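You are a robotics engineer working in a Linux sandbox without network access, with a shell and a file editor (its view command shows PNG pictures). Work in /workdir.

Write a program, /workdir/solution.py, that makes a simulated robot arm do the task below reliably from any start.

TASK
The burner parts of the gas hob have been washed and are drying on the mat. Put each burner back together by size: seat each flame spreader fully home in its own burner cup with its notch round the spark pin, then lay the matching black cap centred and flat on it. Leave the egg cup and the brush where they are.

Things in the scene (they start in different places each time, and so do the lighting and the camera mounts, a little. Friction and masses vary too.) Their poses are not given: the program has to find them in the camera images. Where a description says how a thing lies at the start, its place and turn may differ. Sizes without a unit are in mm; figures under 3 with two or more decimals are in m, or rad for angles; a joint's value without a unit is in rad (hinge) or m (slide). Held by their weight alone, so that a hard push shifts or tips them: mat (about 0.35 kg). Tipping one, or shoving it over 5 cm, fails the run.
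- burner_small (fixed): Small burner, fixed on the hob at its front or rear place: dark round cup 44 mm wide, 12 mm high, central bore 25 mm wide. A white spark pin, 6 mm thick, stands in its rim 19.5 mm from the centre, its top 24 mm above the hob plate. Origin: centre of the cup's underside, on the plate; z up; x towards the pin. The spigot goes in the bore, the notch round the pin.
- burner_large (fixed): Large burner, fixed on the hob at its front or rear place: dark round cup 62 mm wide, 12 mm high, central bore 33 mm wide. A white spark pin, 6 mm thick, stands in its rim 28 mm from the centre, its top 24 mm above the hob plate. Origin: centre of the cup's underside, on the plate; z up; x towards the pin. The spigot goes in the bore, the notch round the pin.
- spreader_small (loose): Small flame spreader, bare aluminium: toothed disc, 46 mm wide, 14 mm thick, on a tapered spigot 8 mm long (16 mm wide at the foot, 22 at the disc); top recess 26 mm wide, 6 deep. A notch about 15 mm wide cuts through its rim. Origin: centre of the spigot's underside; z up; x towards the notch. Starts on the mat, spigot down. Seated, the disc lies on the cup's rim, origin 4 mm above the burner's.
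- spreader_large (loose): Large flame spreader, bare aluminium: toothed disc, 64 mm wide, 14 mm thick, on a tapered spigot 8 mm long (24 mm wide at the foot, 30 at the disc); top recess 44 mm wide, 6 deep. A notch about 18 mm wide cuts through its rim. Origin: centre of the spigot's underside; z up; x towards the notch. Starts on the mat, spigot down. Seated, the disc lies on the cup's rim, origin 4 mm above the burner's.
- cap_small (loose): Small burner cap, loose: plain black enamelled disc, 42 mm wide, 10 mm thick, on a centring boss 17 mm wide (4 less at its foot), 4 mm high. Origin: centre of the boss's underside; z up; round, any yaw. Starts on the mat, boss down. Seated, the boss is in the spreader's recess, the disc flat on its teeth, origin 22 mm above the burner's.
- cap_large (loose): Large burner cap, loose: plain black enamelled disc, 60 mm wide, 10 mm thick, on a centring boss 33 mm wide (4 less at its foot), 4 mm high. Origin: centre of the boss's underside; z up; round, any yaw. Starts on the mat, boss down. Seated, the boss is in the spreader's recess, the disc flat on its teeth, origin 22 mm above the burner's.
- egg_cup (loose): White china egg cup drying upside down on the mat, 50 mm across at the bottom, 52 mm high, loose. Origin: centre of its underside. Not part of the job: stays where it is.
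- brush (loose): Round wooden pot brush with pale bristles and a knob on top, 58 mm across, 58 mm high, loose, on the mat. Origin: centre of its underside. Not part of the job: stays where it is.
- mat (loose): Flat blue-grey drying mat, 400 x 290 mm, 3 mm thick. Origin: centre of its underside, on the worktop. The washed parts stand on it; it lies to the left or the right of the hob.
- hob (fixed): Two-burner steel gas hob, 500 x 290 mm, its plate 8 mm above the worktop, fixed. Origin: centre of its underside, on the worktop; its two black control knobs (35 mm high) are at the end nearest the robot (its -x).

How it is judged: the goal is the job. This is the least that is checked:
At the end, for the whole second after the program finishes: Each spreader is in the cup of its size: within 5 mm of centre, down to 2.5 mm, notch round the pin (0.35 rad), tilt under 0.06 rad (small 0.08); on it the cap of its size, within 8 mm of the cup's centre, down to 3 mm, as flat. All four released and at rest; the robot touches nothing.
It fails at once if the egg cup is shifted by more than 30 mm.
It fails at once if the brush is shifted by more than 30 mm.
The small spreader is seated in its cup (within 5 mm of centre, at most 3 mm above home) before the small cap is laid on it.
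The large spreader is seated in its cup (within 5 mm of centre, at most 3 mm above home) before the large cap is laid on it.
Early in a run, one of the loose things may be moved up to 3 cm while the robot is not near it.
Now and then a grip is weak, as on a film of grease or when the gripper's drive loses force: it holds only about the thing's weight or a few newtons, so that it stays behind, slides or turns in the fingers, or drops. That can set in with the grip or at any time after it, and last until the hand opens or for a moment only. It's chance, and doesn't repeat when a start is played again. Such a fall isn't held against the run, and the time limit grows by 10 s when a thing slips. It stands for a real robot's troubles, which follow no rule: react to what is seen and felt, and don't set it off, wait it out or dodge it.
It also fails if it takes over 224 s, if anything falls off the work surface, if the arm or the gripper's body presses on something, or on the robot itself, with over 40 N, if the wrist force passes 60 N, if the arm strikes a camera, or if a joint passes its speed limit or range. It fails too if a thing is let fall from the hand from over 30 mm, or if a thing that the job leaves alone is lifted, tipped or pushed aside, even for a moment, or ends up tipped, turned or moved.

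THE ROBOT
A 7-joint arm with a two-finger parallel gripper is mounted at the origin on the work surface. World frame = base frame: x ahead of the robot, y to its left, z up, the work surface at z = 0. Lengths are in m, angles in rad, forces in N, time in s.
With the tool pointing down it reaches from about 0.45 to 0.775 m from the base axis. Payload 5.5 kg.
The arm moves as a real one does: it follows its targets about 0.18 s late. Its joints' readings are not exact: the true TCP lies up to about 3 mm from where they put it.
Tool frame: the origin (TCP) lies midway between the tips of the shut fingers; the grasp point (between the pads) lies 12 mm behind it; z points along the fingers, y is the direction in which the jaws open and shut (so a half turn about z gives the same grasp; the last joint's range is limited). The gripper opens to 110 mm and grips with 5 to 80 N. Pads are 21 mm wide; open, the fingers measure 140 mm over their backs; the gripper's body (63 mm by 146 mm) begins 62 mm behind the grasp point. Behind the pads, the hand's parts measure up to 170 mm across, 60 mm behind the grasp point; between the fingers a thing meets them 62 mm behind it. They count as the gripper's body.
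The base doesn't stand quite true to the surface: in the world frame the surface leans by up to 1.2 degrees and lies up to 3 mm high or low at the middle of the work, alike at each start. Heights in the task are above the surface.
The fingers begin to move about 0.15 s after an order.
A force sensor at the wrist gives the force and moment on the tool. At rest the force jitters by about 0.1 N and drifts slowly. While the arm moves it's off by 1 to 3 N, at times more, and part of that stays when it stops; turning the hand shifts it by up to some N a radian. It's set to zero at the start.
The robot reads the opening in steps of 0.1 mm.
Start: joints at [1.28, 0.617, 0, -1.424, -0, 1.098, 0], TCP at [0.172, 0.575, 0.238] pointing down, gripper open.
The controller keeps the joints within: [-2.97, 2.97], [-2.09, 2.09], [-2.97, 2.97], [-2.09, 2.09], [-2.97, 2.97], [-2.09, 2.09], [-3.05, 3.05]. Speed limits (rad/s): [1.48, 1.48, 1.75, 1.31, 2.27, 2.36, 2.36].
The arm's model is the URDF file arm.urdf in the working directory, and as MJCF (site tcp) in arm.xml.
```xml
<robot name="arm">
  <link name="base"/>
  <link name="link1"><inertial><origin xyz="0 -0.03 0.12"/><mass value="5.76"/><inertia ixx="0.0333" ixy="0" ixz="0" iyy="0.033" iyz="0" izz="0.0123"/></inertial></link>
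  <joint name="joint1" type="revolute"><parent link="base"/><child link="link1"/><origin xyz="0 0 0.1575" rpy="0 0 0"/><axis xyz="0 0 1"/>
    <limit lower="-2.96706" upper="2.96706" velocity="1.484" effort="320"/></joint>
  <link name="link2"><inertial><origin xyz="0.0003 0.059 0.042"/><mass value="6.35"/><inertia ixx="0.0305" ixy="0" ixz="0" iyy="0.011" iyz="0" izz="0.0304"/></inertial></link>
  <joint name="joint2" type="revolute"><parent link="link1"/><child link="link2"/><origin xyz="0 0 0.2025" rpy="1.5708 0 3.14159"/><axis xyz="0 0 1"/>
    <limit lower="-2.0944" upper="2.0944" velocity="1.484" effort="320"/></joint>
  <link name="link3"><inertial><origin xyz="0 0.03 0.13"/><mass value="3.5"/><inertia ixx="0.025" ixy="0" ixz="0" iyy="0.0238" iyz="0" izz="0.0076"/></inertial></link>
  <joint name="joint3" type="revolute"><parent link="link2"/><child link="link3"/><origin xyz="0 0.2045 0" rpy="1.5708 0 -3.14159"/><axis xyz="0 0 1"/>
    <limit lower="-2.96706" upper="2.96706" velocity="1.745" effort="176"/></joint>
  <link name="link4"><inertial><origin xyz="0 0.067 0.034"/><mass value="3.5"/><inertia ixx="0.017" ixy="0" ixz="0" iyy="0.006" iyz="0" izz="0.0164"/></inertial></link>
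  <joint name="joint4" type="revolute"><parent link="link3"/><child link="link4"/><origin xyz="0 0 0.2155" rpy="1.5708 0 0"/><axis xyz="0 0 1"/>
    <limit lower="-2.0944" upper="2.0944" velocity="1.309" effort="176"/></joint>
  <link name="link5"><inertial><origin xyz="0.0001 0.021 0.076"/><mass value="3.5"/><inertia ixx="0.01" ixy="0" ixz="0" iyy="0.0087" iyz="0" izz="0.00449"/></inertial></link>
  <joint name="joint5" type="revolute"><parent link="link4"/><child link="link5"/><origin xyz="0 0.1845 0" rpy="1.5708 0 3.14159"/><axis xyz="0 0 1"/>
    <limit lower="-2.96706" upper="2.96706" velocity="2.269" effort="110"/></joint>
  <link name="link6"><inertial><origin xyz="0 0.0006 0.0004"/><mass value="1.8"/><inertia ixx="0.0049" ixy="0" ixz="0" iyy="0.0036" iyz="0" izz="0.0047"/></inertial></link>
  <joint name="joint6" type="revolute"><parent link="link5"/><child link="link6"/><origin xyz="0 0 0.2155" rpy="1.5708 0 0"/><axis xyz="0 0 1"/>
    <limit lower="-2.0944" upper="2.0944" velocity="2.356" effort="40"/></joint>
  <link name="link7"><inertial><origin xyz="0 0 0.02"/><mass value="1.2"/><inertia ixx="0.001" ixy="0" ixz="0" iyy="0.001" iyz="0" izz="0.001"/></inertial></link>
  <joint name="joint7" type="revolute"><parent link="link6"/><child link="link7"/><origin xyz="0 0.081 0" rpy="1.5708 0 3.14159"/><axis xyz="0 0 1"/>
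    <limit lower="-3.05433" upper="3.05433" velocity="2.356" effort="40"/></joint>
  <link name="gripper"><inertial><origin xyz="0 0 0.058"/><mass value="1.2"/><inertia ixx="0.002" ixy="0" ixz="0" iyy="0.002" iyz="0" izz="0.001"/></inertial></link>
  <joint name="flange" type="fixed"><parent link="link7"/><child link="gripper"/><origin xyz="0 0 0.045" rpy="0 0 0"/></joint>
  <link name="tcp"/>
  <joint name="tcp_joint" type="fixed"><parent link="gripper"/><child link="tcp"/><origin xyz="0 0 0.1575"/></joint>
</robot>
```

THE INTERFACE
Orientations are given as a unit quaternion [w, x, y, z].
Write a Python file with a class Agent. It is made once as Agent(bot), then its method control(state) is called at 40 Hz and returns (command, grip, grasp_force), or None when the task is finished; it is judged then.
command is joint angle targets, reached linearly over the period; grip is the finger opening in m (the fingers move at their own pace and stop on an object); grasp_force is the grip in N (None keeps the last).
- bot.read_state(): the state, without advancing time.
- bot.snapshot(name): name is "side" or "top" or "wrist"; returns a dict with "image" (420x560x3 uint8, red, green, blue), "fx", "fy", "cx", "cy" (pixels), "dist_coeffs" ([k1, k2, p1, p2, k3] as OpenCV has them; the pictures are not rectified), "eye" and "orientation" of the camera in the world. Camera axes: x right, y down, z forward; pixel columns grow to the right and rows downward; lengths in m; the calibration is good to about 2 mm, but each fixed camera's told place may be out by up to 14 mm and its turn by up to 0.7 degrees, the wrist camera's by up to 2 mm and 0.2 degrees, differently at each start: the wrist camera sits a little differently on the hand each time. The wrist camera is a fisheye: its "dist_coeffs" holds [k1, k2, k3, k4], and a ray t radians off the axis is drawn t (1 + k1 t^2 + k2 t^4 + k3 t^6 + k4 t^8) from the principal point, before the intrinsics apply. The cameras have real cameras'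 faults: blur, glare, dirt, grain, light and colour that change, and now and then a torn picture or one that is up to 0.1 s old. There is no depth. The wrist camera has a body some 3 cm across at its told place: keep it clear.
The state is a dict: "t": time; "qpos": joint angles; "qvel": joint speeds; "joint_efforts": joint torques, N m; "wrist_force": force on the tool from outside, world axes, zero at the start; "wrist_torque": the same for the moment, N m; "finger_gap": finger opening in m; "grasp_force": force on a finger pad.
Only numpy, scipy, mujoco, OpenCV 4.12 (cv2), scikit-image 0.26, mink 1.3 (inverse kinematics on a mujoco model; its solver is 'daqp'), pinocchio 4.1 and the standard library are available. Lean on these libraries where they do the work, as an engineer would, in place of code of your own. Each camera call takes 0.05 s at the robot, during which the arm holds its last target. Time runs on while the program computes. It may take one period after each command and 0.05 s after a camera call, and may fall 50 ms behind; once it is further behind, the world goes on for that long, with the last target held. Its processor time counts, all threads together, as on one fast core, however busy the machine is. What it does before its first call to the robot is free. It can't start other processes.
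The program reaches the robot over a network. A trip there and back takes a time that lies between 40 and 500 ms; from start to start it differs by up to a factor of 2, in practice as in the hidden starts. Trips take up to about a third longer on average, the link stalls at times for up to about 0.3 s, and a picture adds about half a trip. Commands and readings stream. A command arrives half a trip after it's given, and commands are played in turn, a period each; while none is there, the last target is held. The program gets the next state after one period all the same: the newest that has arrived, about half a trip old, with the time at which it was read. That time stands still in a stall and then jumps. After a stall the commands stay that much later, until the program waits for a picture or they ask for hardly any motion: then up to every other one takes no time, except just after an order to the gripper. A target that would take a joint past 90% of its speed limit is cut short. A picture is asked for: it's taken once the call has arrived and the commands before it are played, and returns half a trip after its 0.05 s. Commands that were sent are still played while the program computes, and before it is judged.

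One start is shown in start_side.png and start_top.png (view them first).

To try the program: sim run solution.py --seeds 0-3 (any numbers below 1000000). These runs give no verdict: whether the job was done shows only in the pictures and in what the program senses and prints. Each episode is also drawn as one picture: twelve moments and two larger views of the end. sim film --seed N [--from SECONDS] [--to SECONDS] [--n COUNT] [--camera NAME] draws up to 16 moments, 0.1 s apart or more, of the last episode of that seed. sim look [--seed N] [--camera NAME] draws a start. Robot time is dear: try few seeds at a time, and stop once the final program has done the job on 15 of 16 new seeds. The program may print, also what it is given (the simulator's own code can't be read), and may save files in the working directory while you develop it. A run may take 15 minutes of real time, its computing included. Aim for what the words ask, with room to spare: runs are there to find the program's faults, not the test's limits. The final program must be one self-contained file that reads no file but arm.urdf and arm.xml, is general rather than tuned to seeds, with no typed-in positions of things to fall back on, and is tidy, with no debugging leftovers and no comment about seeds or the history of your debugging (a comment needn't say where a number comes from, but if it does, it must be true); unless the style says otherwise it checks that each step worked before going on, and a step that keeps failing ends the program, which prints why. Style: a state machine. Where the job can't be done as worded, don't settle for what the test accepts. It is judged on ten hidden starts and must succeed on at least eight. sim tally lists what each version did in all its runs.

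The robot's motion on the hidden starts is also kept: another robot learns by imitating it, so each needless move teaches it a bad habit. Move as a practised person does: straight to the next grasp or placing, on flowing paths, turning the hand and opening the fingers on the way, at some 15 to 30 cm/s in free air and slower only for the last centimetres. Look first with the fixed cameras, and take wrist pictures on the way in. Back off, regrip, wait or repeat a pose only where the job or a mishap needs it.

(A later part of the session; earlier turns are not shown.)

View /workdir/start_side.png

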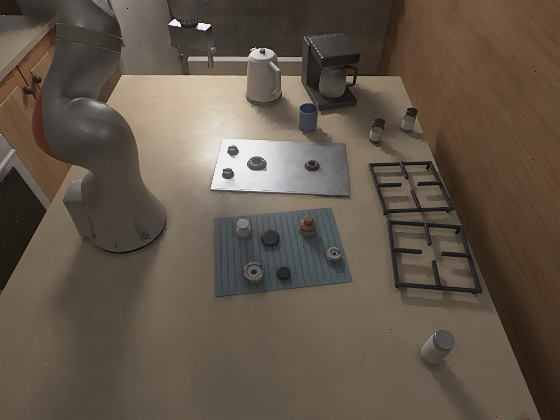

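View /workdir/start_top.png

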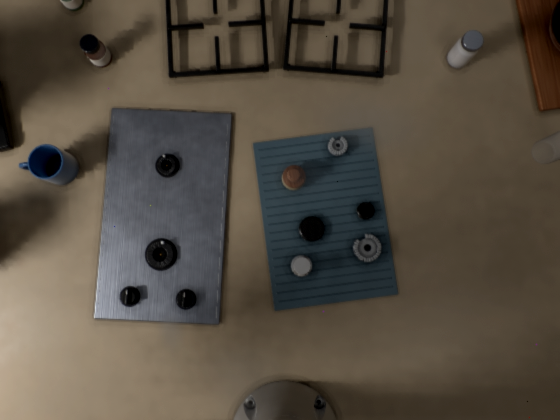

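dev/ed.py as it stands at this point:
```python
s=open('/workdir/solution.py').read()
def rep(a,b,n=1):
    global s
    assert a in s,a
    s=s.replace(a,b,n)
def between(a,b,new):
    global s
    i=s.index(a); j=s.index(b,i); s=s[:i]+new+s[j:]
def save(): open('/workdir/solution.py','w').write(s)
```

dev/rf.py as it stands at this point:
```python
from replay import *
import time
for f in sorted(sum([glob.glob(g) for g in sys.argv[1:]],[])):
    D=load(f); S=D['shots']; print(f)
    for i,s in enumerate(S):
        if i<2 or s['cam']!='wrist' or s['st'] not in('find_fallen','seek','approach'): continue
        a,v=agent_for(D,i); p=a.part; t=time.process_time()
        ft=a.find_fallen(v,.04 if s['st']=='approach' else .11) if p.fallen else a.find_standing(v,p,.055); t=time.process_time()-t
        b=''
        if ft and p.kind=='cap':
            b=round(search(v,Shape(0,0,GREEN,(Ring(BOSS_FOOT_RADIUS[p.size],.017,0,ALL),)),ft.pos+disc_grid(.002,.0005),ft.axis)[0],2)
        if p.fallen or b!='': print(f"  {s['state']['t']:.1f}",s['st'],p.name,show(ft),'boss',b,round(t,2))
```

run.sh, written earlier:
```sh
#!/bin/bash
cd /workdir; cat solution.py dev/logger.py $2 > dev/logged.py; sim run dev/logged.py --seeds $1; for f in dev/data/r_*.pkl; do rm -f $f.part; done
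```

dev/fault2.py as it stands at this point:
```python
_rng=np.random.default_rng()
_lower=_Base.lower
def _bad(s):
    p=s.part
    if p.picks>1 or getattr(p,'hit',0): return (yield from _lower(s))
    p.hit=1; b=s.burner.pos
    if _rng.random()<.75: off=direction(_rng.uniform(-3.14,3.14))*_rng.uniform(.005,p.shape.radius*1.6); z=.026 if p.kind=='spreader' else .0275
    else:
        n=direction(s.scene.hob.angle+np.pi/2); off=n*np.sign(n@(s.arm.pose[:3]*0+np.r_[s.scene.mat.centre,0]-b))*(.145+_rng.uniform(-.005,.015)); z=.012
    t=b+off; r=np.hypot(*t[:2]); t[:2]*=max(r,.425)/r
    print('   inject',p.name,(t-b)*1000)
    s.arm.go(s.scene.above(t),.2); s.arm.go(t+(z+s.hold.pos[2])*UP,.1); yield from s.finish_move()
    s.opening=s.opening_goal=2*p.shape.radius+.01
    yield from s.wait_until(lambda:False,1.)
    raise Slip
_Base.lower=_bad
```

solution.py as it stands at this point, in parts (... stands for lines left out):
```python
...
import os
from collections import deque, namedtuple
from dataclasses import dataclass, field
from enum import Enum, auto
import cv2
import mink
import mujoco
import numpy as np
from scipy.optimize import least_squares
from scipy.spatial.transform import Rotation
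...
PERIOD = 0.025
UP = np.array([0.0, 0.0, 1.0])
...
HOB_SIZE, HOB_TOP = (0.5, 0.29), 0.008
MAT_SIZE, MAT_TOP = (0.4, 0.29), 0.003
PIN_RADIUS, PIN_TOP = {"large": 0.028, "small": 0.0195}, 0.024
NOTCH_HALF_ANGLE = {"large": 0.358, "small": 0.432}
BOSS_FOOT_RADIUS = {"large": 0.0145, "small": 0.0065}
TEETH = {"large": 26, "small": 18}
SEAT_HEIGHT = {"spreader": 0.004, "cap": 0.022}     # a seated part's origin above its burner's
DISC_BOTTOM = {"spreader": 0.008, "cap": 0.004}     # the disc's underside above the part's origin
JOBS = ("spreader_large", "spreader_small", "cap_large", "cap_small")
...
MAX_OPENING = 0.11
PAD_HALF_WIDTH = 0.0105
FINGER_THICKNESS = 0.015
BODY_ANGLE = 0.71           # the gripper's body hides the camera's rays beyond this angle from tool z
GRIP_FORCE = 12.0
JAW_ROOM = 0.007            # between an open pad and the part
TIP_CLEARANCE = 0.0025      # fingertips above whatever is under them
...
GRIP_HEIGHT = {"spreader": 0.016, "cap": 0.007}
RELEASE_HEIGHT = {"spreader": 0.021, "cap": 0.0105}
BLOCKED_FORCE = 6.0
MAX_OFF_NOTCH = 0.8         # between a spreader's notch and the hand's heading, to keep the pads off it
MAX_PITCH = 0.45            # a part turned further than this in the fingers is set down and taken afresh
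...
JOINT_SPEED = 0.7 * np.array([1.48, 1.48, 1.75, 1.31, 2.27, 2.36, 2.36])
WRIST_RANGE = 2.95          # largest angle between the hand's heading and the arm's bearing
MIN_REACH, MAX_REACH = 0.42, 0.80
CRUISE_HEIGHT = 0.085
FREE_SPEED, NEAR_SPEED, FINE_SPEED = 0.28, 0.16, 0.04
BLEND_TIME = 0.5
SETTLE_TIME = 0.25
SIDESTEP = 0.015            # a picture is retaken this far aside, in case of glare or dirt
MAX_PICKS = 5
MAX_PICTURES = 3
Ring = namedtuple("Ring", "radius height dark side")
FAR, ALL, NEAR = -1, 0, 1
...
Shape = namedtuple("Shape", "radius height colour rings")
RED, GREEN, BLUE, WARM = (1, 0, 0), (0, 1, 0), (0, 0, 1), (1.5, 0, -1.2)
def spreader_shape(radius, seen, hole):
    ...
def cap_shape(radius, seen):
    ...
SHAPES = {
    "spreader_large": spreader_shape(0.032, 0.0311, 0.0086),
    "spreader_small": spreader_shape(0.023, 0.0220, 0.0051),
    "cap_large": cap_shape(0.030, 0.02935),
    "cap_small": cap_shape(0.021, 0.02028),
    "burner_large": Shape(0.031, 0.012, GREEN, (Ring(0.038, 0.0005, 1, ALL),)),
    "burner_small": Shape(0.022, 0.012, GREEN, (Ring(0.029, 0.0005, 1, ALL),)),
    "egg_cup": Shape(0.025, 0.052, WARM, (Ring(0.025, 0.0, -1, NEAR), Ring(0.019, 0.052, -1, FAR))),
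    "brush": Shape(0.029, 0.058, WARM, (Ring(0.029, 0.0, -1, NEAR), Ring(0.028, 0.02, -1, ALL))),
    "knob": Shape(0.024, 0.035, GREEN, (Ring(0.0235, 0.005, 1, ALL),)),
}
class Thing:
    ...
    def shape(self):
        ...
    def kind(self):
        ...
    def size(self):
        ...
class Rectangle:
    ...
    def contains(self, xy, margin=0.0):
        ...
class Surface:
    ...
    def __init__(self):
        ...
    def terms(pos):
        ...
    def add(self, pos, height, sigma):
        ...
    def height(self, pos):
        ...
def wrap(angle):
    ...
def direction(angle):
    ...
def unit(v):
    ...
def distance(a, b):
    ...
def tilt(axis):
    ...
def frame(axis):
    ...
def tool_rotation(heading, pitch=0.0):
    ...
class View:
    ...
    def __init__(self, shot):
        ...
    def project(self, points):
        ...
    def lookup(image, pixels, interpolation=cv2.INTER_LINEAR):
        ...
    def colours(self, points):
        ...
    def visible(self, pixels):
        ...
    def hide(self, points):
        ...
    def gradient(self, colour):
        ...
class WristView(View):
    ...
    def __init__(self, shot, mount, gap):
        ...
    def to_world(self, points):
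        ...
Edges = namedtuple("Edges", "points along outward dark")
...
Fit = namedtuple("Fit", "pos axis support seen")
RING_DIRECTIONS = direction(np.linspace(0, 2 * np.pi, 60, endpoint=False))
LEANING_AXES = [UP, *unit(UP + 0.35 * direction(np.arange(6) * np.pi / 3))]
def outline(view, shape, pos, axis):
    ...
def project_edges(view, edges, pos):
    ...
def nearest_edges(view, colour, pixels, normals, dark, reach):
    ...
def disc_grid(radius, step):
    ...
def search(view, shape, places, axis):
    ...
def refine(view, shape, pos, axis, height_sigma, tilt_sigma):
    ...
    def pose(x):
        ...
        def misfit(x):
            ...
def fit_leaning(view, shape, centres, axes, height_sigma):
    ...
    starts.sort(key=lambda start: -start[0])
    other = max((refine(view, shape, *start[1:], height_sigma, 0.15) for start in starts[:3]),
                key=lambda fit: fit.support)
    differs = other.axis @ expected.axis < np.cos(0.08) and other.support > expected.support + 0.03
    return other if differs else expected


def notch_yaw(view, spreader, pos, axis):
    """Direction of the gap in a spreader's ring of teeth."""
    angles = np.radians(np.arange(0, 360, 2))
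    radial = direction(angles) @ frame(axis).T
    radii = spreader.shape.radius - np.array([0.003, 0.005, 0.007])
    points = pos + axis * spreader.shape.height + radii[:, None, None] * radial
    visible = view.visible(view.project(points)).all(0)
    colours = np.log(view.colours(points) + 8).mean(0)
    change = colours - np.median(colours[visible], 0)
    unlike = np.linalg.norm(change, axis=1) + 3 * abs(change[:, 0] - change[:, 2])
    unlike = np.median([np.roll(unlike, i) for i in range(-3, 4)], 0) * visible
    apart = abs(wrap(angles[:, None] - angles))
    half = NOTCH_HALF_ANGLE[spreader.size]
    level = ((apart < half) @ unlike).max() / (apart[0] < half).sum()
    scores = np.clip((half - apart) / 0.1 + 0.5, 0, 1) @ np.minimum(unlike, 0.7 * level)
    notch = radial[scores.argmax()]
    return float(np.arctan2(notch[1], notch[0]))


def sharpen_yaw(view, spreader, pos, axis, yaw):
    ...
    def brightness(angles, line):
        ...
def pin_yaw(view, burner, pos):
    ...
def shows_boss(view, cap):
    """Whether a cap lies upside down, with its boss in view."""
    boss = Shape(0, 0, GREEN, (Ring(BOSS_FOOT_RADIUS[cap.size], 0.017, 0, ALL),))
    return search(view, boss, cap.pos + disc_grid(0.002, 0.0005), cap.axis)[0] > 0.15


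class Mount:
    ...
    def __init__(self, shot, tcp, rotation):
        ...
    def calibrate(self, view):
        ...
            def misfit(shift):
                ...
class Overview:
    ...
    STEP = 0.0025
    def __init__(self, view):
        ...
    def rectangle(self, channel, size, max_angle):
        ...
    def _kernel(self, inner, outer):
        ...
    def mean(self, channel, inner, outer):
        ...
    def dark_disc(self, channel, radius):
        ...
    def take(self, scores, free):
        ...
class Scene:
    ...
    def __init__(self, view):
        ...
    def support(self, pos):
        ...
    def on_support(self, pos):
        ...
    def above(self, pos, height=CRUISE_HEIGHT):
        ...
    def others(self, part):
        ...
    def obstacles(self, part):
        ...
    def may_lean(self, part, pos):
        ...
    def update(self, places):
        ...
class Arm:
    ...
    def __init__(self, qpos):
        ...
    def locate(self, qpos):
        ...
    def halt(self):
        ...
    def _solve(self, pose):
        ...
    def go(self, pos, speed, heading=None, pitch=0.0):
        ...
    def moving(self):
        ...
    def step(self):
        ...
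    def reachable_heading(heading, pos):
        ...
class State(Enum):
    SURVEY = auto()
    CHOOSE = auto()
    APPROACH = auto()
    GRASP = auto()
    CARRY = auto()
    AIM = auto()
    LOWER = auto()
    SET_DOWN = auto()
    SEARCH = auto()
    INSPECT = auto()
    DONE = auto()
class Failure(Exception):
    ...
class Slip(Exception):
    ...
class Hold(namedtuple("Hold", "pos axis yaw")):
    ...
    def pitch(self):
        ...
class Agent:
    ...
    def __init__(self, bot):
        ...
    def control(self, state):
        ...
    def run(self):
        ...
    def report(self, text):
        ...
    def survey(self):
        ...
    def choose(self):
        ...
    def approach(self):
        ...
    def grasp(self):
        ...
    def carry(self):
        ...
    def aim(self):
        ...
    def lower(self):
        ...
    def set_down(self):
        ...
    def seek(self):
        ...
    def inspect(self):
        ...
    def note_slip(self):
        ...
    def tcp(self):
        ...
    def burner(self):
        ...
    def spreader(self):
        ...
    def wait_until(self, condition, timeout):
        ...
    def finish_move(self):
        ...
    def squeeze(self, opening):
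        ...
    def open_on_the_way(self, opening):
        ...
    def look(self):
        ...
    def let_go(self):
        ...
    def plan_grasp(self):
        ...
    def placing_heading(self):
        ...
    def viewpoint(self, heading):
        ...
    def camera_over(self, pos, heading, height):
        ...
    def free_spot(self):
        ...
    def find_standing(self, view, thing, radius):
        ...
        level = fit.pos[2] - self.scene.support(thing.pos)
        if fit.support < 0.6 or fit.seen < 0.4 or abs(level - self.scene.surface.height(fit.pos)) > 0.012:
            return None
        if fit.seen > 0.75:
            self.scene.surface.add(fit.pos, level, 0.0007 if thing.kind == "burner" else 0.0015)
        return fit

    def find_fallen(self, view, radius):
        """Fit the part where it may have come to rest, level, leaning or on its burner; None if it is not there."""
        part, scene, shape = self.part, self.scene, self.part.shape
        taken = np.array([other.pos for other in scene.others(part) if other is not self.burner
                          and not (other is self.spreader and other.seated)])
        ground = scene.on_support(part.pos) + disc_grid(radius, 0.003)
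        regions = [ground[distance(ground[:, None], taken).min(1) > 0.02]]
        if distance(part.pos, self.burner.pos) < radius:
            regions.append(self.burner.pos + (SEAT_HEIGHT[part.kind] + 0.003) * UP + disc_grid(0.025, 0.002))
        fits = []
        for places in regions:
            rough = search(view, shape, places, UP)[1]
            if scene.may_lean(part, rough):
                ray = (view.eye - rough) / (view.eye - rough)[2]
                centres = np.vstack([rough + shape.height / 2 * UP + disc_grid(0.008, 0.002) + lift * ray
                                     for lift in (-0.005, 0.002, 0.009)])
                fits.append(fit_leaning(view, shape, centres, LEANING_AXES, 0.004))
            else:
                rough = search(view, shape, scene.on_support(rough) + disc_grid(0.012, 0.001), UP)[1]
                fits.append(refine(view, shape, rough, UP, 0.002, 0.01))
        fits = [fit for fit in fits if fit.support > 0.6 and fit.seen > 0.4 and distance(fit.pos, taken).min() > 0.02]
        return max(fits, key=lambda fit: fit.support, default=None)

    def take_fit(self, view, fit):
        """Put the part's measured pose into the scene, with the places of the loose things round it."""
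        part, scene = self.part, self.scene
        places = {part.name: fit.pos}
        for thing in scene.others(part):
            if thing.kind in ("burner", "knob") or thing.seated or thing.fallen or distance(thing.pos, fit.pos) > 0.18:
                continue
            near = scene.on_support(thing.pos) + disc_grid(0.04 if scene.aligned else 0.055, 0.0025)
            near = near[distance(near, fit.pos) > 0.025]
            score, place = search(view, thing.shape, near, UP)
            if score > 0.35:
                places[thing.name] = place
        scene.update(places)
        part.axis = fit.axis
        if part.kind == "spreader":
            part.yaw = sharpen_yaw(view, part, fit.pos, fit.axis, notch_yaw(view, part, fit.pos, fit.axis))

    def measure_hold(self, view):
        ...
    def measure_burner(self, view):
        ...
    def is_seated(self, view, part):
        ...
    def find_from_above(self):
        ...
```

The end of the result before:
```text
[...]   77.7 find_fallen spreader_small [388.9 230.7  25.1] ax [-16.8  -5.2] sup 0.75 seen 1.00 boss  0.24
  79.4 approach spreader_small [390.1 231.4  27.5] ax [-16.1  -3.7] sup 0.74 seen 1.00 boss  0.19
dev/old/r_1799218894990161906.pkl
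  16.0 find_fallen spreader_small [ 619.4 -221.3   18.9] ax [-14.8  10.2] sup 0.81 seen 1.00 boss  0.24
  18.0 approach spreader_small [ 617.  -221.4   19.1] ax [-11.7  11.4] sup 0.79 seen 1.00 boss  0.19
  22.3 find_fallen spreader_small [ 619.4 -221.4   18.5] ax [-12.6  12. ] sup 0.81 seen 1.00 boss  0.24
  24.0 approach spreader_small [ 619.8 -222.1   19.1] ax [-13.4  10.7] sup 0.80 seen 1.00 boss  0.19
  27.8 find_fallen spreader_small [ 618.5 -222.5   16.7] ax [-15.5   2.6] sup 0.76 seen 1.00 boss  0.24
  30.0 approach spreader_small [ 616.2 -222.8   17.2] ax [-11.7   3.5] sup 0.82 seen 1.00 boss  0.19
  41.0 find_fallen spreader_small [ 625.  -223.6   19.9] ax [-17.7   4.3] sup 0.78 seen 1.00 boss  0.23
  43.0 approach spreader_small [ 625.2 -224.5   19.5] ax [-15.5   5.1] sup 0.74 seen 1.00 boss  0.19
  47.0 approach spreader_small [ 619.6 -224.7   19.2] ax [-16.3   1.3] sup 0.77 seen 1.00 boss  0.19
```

```bash
cd /workdir; cat > dev/e6.py <<'E'
from ed import *
between("    def find_fallen(self","    def take_fit",'''    def find_fallen(self, view, radius):
        """Fit the part where it may have come to rest, level, leaning or on its burner; None if it is not there."""
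        part, scene, shape = self.part, self.scene, self.part.shape
        taken = np.array([other.pos for other in scene.others(part)])
        ground = scene.on_support(part.pos) + disc_grid(radius, 0.003)
        rough = search(view, shape, ground[distance(ground[:, None], taken).min(1) > 0.02], UP)[1]
        if scene.may_lean(part, rough):
            fit = fit_raised(view, shape, rough)
        else:
            rough = search(view, shape, scene.on_support(rough) + disc_grid(0.012, 0.001), UP)[1]
            fit = refine(view, shape, rough, UP, 0.002, 0.01)
        fits = [fit] if distance(fit.pos, taken).min() > 0.02 else []
        if distance(part.pos, self.burner.pos) < radius:
            on_burner = self.burner.pos + (SEAT_HEIGHT[part.kind] + 0.003) * UP + disc_grid(0.022, 0.0015)
            rough = search(view, shape, on_burner, UP)[1]
            fits.append(fit_raised(view, shape, rough) if part.kind == "spreader"
                        else refine(view, shape, rough, UP, 0.0007, 0.02))
        return max((fit for fit in fits if fit.support > 0.58 and fit.seen > 0.4),
                   key=lambda fit: fit.support, default=None)

''')
rep("def notch_yaw(",'''def fit_raised(view, shape, rough):
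    """Fit a disc that looks to be at `rough`, but may lean any way and be somewhat higher or lower."""
    ray = (view.eye - rough) / (view.eye - rough)[2]
    centres = np.vstack([rough + shape.height / 2 * UP + disc_grid(0.008, 0.002) + lift * ray
                         for lift in (-0.005, 0.002, 0.009)])
    return fit_leaning(view, shape, centres, LEANING_AXES, 0.004)


def notch_yaw(''')
rep("cap.axis)[0] > 0.15","cap.axis)[0] > 0.28")
save()
E
python dev/e6.py; python dev/rf.py 'dev/data/r_*598778*' 'dev/a/r_17992198302*' 'dev/old/r_1799218894990*' | grep -v "approach cap.*-0. *\] "
python - <<'E'
s=open('dev/fault2.py').read()
s=s.replace("if _rng.random()<.75: off=direction(_rng.uniform(-3.14,3.14))*_rng.uniform(.005,p.shape.radius*1.6)","if _rng.random()<.75: off=direction(_rng.uniform(-3.14,3.14))*(_rng.uniform(.007,.011) if p.kind=='cap' else _rng.choice([.007,p.shape.radius*1.9]))")
open('dev/fault2.py','w').write(s)
E
mkdir -p dev/b; mv dev/data/r_* dev/b; dev/run.sh 13-14 dev/fault2.py | grep -v "hold0" | cut -c1-150
```

```text
dev/a/r_1799219830210100413.pkl
  16.5 find_fallen spreader_small [444.7  63.4  15.7] ax [3.1 4.8] sup 0.88 seen 1.00 boss  0.29
  28.7 find_fallen spreader_large [656.4  67.8  10.8] ax [0. 0.] sup 0.84 seen 1.00 boss  0.24
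  39.6 find_fallen cap_small [444.1  63.1  35.4] ax [-0.1 -0. ] sup 0.84 seen 1.00 boss 0.05 0.11
  51.6 find_fallen cap_large [653.8  65.3  32.2] ax [-0.3 -0.1] sup 0.75 seen 1.00 boss 0.06 0.11
dev/a/r_1799219830232317201.pkl
  13.8 find_fallen spreader_large [606.3 269.2  12.1] ax [0.  0.1] sup 0.87 seen 1.00 boss  0.23
  25.6 find_fallen spreader_small [396.7 259.9  18. ] ax [0.1 0.2] sup 0.88 seen 1.00 boss  0.24
  28.7 approach cap_large [ 588.9 -175.2    1.8] ax [-0.  0.] sup 0.88 seen 1.00 boss 0.04 0.03
  36.9 find_fallen cap_large [602.9 266.1  33.4] ax [-0.3 -0.1] sup 0.77 seen 1.00 boss 0.04 0.1
  48.6 find_fallen cap_small [393.5 260.6  37.6] ax [-0.1 -0. ] sup 0.65 seen 1.00 boss 0.03 0.1
dev/data/r_1799219929111598778.pkl
  14.4 find_fallen spreader_large [ 563.9 -345.     8.8] ax [-3.8 -7.8] sup 0.77 seen 1.00 boss  0.24
  16.3 approach spreader_large [ 563.1 -345.1    7.1] ax [-2.1 -7.4] sup 0.73 seen 1.00 boss  0.09
  20.7 find_fallen spreader_large [ 561.9 -350.3    4.5] ax [-0.  -0.1] sup 0.75 seen 1.00 boss  0.23
  22.7 approach spreader_large [ 563.  -347.1    9. ] ax [ -0.3 -10.4] sup 0.71 seen 1.00 boss  0.09
  41.7 find_fallen spreader_small [ 366.7 -288.8   16.5] ax [0.1 0.1] sup 0.83 seen 1.00 boss  0.24
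  53.7 find_fallen cap_small [ 369.6 -294.9   34.4] ax [0.  0.1] sup 0.69 seen 1.00 boss 0.1 0.1
  55.6 approach cap_small [ 369.7 -294.1   34.1] ax [-0.2  0.5] sup 0.60 seen 1.00 boss 0.06 0.09
  57.2 approach cap_small None boss  0.09
  58.8 approach cap_small None boss  0.09
  60.6 find_fallen cap_small None boss  0.1
  63.0 approach cap_small None boss  0.07
dev/old/r_1799218894990161906.pkl
  16.0 find_fallen spreader_small [ 619.2 -221.2   18.2] ax [-14.1  10.2] sup 0.80 seen 1.00 boss  0.24
  18.0 approach spreader_small [ 617.2 -220.    17. ] ax [-10.1   7.7] sup 0.79 seen 1.00 boss  0.18
  22.3 find_fallen spreader_small [ 619.8 -220.7   17.6] ax [-13.6  10.3] sup 0.80 seen 1.00 boss  0.24
  24.0 approach spreader_small [ 620.1 -221.8   19. ] ax [-14.4   9.5] sup 0.80 seen 1.00 boss  0.19
  27.8 find_fallen spreader_small [ 619.  -223.    19.3] ax [-17.   3.] sup 0.76 seen 1.00 boss  0.25
  30.0 approach spreader_small [ 616.1 -222.9   17.6] ax [-11.9   3.6] sup 0.81 seen 1.00 boss  0.18
  41.0 find_fallen spreader_small [ 624.9 -223.5   19.6] ax [-17.6   4.3] sup 0.78 seen 1.00 boss  0.26
  43.0 approach spreader_small [ 625.  -224.3   18.9] ax [-15.3   5.1] sup 0.74 seen 1.00 boss  0.2
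  47.0 approach spreader_small [ 619.4 -224.5   18.6] ax [-16.    1.6] sup 0.77 seen 1.00 boss  0.19
seed 13: ran (87.37 s, 2.86 s of it while the program computed)
  peaks (forces smoothed over 0.04 s; joint_speed as a share of its limit): {'wrist_N': 3.87, 'joint_speed': 0.69}
  printed:
    /workdir/dev/data/r_1799220113414274572.pkl
          fit spreader_large [404.8 132.8   6.7] tilt 0.2 sup 0.80 seen 1.00
          lean spreader_large [ 602.5 -198.7   69.6] tilt 0.2 sup 0.65 seen 0.94 [(0.65, 0), (0.65, 0), (0.65, 0), (0.55, 44)]
          fit burner_large [ 641.4 -249.     4.4] tilt 0.1 sup 0.99 seen 1.00
          hold [-0.5  0.  15.3] axis [ -0.2   0.  -57.3] yaw -1.3 pin -1.0 gap 63.8 err [-1.5  0.1  0.3]
       inject spreader_large [  7.  159.3   0. ]
      12.3 s  spreader_large slipped from the fingers
       -> seek 12.3
          lean spreader_large [644.4 -88.6  -3.5] tilt 0.1 sup 0.86 seen 1.00 [(0.86, 0), (0.85, 11), (0.85, 2), (0.86, 8)]
          lean spreader_large [644.2 -88.4  -2.9] tilt 0.5 sup 0.83 seen 1.00 [(0.83, 0), (0.85, 3), (0.85, 5), (0.84, 5)]
          lean spreader_large [ 616.9 -183.4   66.7] tilt 0.6 sup 0.68 seen 0.94 [(0.68, 1), (0.69, 1), (0.68, 1), (0.54, 43)]
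          fit burner_large [ 641.4 -248.9    4.8] tilt 0.2 sup 0.98 seen 1.00
          hold [-0.4  0.1 14.7] axis [ -0.6  -0.1 -57.3] yaw -0.5 pin -1.0 gap 63.8 err [-1.5  0.1  0.2]
      22.7 s  spreader_large placed
          fit spreader_small [534.2 106.1   5.2] tilt 0.1 sup 0.83 seen 1.00
          lean spreader_small [ 436.5 -199.    67.1] tilt 0.6 sup 0.68 seen 0.93 [(0.68, 1), (0.72, 3), (0.71, 3), (0.59, 24)]
          fit burner_small [ 432.  -241.9    9.5] tilt 0.1 sup 0.98 seen 0.90
          hold [ 0.  -0.1 16.3] axis [ -0.5   0.4 -57.3] yaw -1.3 pin -26.0 gap 45.6 err [-1.6  0.1  0.2]
       inject spreader_small [-40.7  15.8   0. ]
      32.5 s  spreader_small slipped from the fingers
       -> seek 32.5
          lean spreader_small [ 430.4 -248.7   15.9] tilt 0.0 sup 0.40 seen 1.00 [(0.4, 0), (0.35, 18), (0.41, 12), (0.35, 13)]
          lean spreader_small [ 392.  -225.    11.2] tilt 0.2 sup 0.84 seen 1.00 [(0.84, 0), (0.85, 6), (0.84, 5), (0.84, 2)]
          lean spreader_small [ 427.  -254.    26.3] tilt 24.7 sup 0.43 seen 1.00 [(0.39, 0), (0.43, 25), (0.4, 14), (0.37, 21)]
          lean spreader_small [ 392.1 -224.9   10.7] tilt 0.4 sup 0.81 seen 1.00 [(0.81, 0), (0.81, 4), (0.82, 7), (0.82, 3)]
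          lean spreader_small [ 387.2 -226.9   70.1] tilt 0.7 sup 0.73 seen 0.93 [(0.73, 1), (0.71, 2), (0.71, 2), (0.56, 26)]
          fit burner_small [ 432.  -242.2    8.9] tilt 0.0 sup 0.99 seen 1.00
          hold [-0.   0.  15.8] axis [ -0.6   0.2 -57.3] yaw -0.5 pin -25.0 gap 45.6 err [-1.7  0.1  0.1]
      42.0 s  spreader_small placed
          fit cap_large [397.2 231.8   8.3] tilt 0.0 sup 0.90 seen 1.00
          lean cap_large [ 606.5 -198.2   75.3] tilt 0.4 sup 0.90 seen 0.77 [(0.9, 0), (0.95, 2), (0.94, 2), (0.93, 3)]
          lean spreader_large [ 641.3 -248.6    9.9] tilt 0.2 sup 0.79 seen 1.00 [(0.79, 0), (0.79, 3), (0.76, 14), (0.76, 6)]
          hold [-0.7 -0.   6.4] axis [ -0.4   0.  -57.3] yaw 24.6 pin -1.0 gap 58.3 err [-1.7  0.1  0.2]
       inject cap_large [  6.9 158.1   0. ]
      53.5 s  cap_large slipped from the fingers
       -> seek 53.5
          lean cap_large [648.3 -83.4   0.9] tilt 0.1 sup 0.90 seen 1.00 [(0.9, 0), (0.9, 21), (0.86, 18), (0.92, 4)]
          lean cap_large [648.2 -83.9   0.2] tilt 5.9 sup 0.84 seen 1.00 [(0.77, 0), (0.84, 6), (0.75, 9), (0.67, 25)]
          lean cap_large [ 656.1 -190.3   76.3] tilt 5.8 sup 0.96 seen 0.78 [(0.96, 6), (0.96, 6), (0.96, 6), (0.64, 58)]
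          lean spreader_large [ 640.3 -249.1    9.1] tilt 0.1 sup 0.82 seen 1.00 [(0.82, 0), (0.83, 1), (0.82, 7), (0.78, 12)]
          hold [-1.9 -0.1  5.4] axis [  5.8   0.2 -57. ] yaw 95.3 pin -1.0 gap 58.8 err [-1.8  0.1  0.1]
      63.8 s  cap_large slipped from the fingers
       -> seek 63.8
          fit cap_large [ 641.1 -247.9   29.4] tilt 1.9 sup 0.74 seen 1.00
      65.8 s  cap_large lies in its seat
          fit cap_small [656.4 231.8   2.5] tilt 0.0 sup 0.81 seen 1.00
          lean cap_small [ 457.3 -207.3   80.5] tilt 0.2 sup 0.96 seen 0.73 [(0.96, 0), (0.96, 1), (0.96, 1), (0.95, 3)]
          lean spreader_small [ 431.2 -242.9   16.2] tilt 0.2 sup 0.80 seen 1.00 [(0.8, 0), (0.8, 2), (0.77, 7), (0.79, 7)]
          hold [-1.1 -0.   5.6] axis [ -0.1   0.1 -57.3] yaw 94.8 pin -25.0 gap 40.5 err [-1.8  0.1  0.1]
       inject cap_small [8.8 5.  0. ]
      76.2 s  cap_small slipped from the fingers
       -> seek 76.2
          fit cap_small [ 437.8 -238.6   33.9] tilt 1.6 sup 0.85 seen 1.00
          lean cap_small [ 338.9 -290.     2.7] tilt 21.4 sup 0.29 seen 1.00 [(0.25, 0), (0.29, 21), (0.28, 20), (0.21, 21)]
          fit cap_small [ 437.8 -238.8   33.9] tilt 0.1 sup 0.84 seen 1.00
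          lean cap_small [ 438.6 -236.7   31.2] tilt 0.2 sup 0.76 seen 1.00 [(0.76, 0), (0.76, 21), (0.73, 19), (0.75, 5)]
          fit cap_small [ 438.5 -238.2   34. ] tilt 0.3 sup 0.81 seen 1.00
      82.5 s  cap_small slipped from the fingers
       -> seek 82.5
          fit cap_small [ 432.9 -239.3   32.8] tilt 0.9 sup 0.81 seen 1.00
      84.1 s  cap_small lies in its seat
          fit cap_large [ 639.3 -247.9   29.3] tilt 3.1 sup 0.76 seen 1.00
          fit cap_small [ 432.9 -238.9   32.1] tilt 2.2 sup 0.76 seen 1.00
      85.8 s  both burners are assembled
seed 14: ran (106.67 s, 5.0 s of it while the program computed)
  peaks (forces smoothed over 0.04 s; joint_speed as a share of its limit): {'wrist_N': 3.05, 'joint_speed': 0.68}
  printed:
    /workdir/dev/data/r_1799220113566243943.pkl
          fit spreader_large [445.  112.8   5.5] tilt 0.2 sup 0.82 seen 1.00
          lean spreader_large [ 621.4 -122.7   69.4] tilt 0.4 sup 0.67 seen 0.94 [(0.67, 0), (0.66, 1), (0.67, 1), (0.55, 45)]
          fit burner_large [ 656.5 -174.4    4.5] tilt 0.1 sup 0.98 seen 1.00
          hold [ 0.   0.1 15.9] axis [ -0.1  -0.4 -57.3] yaw -0.8 pin -13.0 gap 63.8 err [-2.4 -0.5 -0.3]
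       inject spreader_large [ -6.5 149.4   0. ]
      13.0 s  spreader_large slipped from the fingers
       -> seek 13.0
          lean spreader_large [648.2 -12.4  -2.2] tilt 0.1 sup 0.83 seen 1.00 [(0.83, 0), (0.82, 3), (0.84, 7), (0.83, 6)]
          lean spreader_large [648.2 -12.4  -1.6] tilt 0.5 sup 0.80 seen 1.00 [(0.8, 0), (0.81, 4), (0.81, 7), (0.8, 5)]
          lean spreader_large [ 636.7 -111.6   65.5] tilt 0.8 sup 0.69 seen 0.94 [(0.69, 1), (0.72, 2), (0.72, 2), (0.58, 45)]
          fit burner_large [ 656.5 -174.5    4.7] tilt 0.2 sup 0.97 seen 1.00
          hold [ 0.1  0.1 16. ] axis [ -0.8  -0.1 -57.3] yaw -0.9 pin -13.0 gap 63.8 err [-2.4 -0.5 -0.3]
      24.4 s  spreader_large placed
          fit spreader_small [657.8 115.7   3. ] tilt 0.2 sup 0.81 seen 1.00
          lean spreader_small [ 433.1 -137.9   66.8] tilt 0.4 sup 0.69 seen 0.93 [(0.69, 0), (0.69, 2), (0.69, 2), (0.53, 35)]
          fit burner_small [ 446.8 -182.5    8.5] tilt 0.1 sup 0.97 seen 0.88
          hold [-0.6  0.1 16.8] axis [ -0.4   0.  -57.3] yaw 0.6 pin 10.0 gap 45.3 err [-2.4 -0.5 -0.3]
       inject spreader_small [-31.5  30.3   0. ]
      34.7 s  spreader_small slipped from the fingers
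       -> seek 34.7
          lean spreader_small [ 444.4 -174.7   16.1] tilt 0.1 sup 0.48 seen 1.00 [(0.48, 0), (0.48, 2), (0.43, 17), (0.4, 24)]
          fit spreader_small [ 403.3 -152.3    8. ] tilt 0.1 sup 0.57 seen 1.00
          lean spreader_small [ 444.1 -175.    13.2] tilt 0.1 sup 0.47 seen 1.00 [(0.47, 0), (0.47, 1), (0.44, 12), (0.46, 19)]
          lean spreader_small [ 446.7 -168.7   18.7] tilt 18.8 sup 0.46 seen 1.00 [(0.43, 0), (0.44, 23), (0.46, 19), (0.45, 18)]
          lean spreader_small [ 410.7 -150.6   13.6] tilt 23.9 sup 0.75 seen 1.00 [(0.53, 0), (0.63, 15), (0.6, 13), (0.75, 24)]
          lean spreader_small [ 449.6 -181.4   17.3] tilt 10.0 sup 0.51 seen 1.00 [(0.43, 0), (0.42, 20), (0.51, 10), (0.46, 14)]
          lean spreader_small [ 411.7 -150.8   14.2] tilt 26.2 sup 0.72 seen 1.00 [(0.45, 0), (0.72, 26), (0.61, 21), (0.46, 15)]
          lean spreader_small [ 418.6 -150.9   76. ] tilt 26.5 sup 0.70 seen 0.92 [(0.7, 26), (0.72, 27), (0.71, 27), (0.49, 14)]
      53.4 s  spreader_small has turned in the fingers
       -> set_down 53.4
          fit spreader_small [451.1 -92.1   8.7] tilt 0.1 sup 0.49 seen 1.00
          fit spreader_small [451.1 -92.1   8.5] tilt 0.1 sup 0.49 seen 1.00
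          fit spreader_small [450.4 -92.6   7.7] tilt 0.1 sup 0.51 seen 1.00
       -> seek 61.3
          lean spreader_small [ 442.5 -175.2   11.4] tilt 0.1 sup 0.51 seen 1.00 [(0.51, 0), (0.48, 24), (0.47, 17), (0.52, 2)]
          fit spreader_small [451.2 -92.2   8.5] tilt 0.0 sup 0.56 seen 1.00
          lean spreader_small [ 452.7 -169.1   33. ] tilt 13.7 sup 0.61 seen 1.00 [(0.47, 1), (0.48, 21), (0.58, 20), (0.61, 14)]
          lean spreader_small [ 468.6 -186.    19. ] tilt 13.6 sup 0.47 seen 1.00 [(0.41, 0), (0.43, 20), (0.47, 14), (0.37, 25)]
          lean spreader_small [ 464.6 -182.3   10.6] tilt 24.4 sup 0.50 seen 1.00 [(0.38, 0), (0.5, 24), (0.47, 10), (0.41, 22)]
          lean spreader_small [ 459.2 -205.7   17.3] tilt 11.1 sup 0.46 seen 1.00 [(0.4, 0), (0.44, 26), (0.46, 11), (0.4, 1)]
          lean spreader_small [ 450.1 -182.5   28.8] tilt 24.9 sup 0.49 seen 1.00 [(0.44, 0), (0.49, 25), (0.45, 12), (0.46, 13)]
          lean spreader_small [ 452.5 -205.1    4. ] tilt 0.2 sup 0.41 seen 1.00 [(0.41, 0), (0.38, 26), (0.43, 19), (0.38, 24)]
          lean spreader_small [ 457.  -183.6   10.8] tilt 0.3 sup 0.47 seen 1.00 [(0.47, 0), (0.48, 4), (0.43, 21), (0.43, 17)]
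       -> seek 69.2
          lean spreader_small [ 455.7 -182.5   10.6] tilt 0.1 sup 0.47 seen 1.00 [(0.47, 0), (0.43, 3), (0.48, 18), (0.44, 15)]
          fit spreader_small [451.3 -91.4   8.5] tilt 0.0 sup 0.61 seen 1.00
          lean spreader_small [ 455.6 -182.8   10.1] tilt 0.1 sup 0.49 seen 1.00 [(0.49, 0), (0.45, 14), (0.43, 14), (0.47, 2)]
          fit spreader_small [450.3 -92.5   8.4] tilt 0.1 sup 0.49 seen 1.00
          fit spreader_small [451.3 -92.1   9.4] tilt 0.1 sup 0.49 seen 1.00
          fit spreader_small [450.7 -92.6   8.5] tilt 0.2 sup 0.52 seen 1.00
       -> seek 77.1
          lean spreader_small [ 446.5 -175.    12.9] tilt 14.0 sup 0.49 seen 1.00 [(0.39, 0), (0.41, 12), (0.49, 14), (0.41, 4)]
          fit spreader_small [451.1 -92.4   7.9] tilt 0.0 sup 0.60 seen 1.00
          lean spreader_small [ 439.5 -180.3    9.9] tilt 25.7 sup 0.56 seen 1.00 [(0.46, 0), (0.56, 26), (0.5, 24), (0.5, 18)]
          fit spreader_small [450.3 -92.3   8.1] tilt 0.2 sup 0.48 seen 1.00
          fit spreader_small [451.6 -92.1   9.7] tilt 0.1 sup 0.49 seen 1.00
          fit spreader_small [449.6 -92.9   7.3] tilt 0.1 sup 0.54 seen 1.00
       -> seek 84.9
          lean spreader_small [ 443.6 -173.6   12.4] tilt 0.1 sup 0.50 seen 1.00 [(0.5, 0), (0.44, 24), (0.5, 29), (0.48, 5)]
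          fit spreader_small [451.3 -92.1   8.6] tilt 0.1 sup 0.54 seen 1.00
          lean spreader_small [ 442.9 -174.6    7.8] tilt 0.2 sup 0.47 seen 1.00 [(0.47, 0), (0.47, 25), (0.5, 22), (0.48, 6)]
          lean spreader_small [ 440.4 -176.8   16.9] tilt 15.7 sup 0.54 seen 1.00 [(0.46, 0), (0.54, 16), (0.47, 27), (0.47, 2)]
          fit spreader_small [451.4 -92.    9. ] tilt 0.0 sup 0.53 seen 1.00
          lean spreader_small [ 452.1 -172.    26.5] tilt 25.5 sup 0.55 seen 1.00 [(0.47, 0), (0.55, 26), (0.5, 23), (0.49, 3)]
          lean spreader_small [ 447.4 -174.7   10.2] tilt 24.0 sup 0.56 seen 1.00 [(0.45, 0), (0.56, 24), (0.48, 10), (0.47, 20)]
          fit spreader_small [451.6 -91.4  11. ] tilt 0.0 sup 0.51 seen 1.00
          lean spreader_small [ 439.7 -165.8   10.7] tilt 23.6 sup 0.53 seen 1.00 [(0.45, 0), (0.48, 21), (0.53, 24), (0.48, 12)]
     104.8 s  stopped in SEARCH: spreader_small is nowhere to be seen the right way up
seed 13 drawn, picture: /workdir/pics/film_27_13.png
seed 14 drawn, picture: /workdir/pics/film_27_14.png
2 run
```

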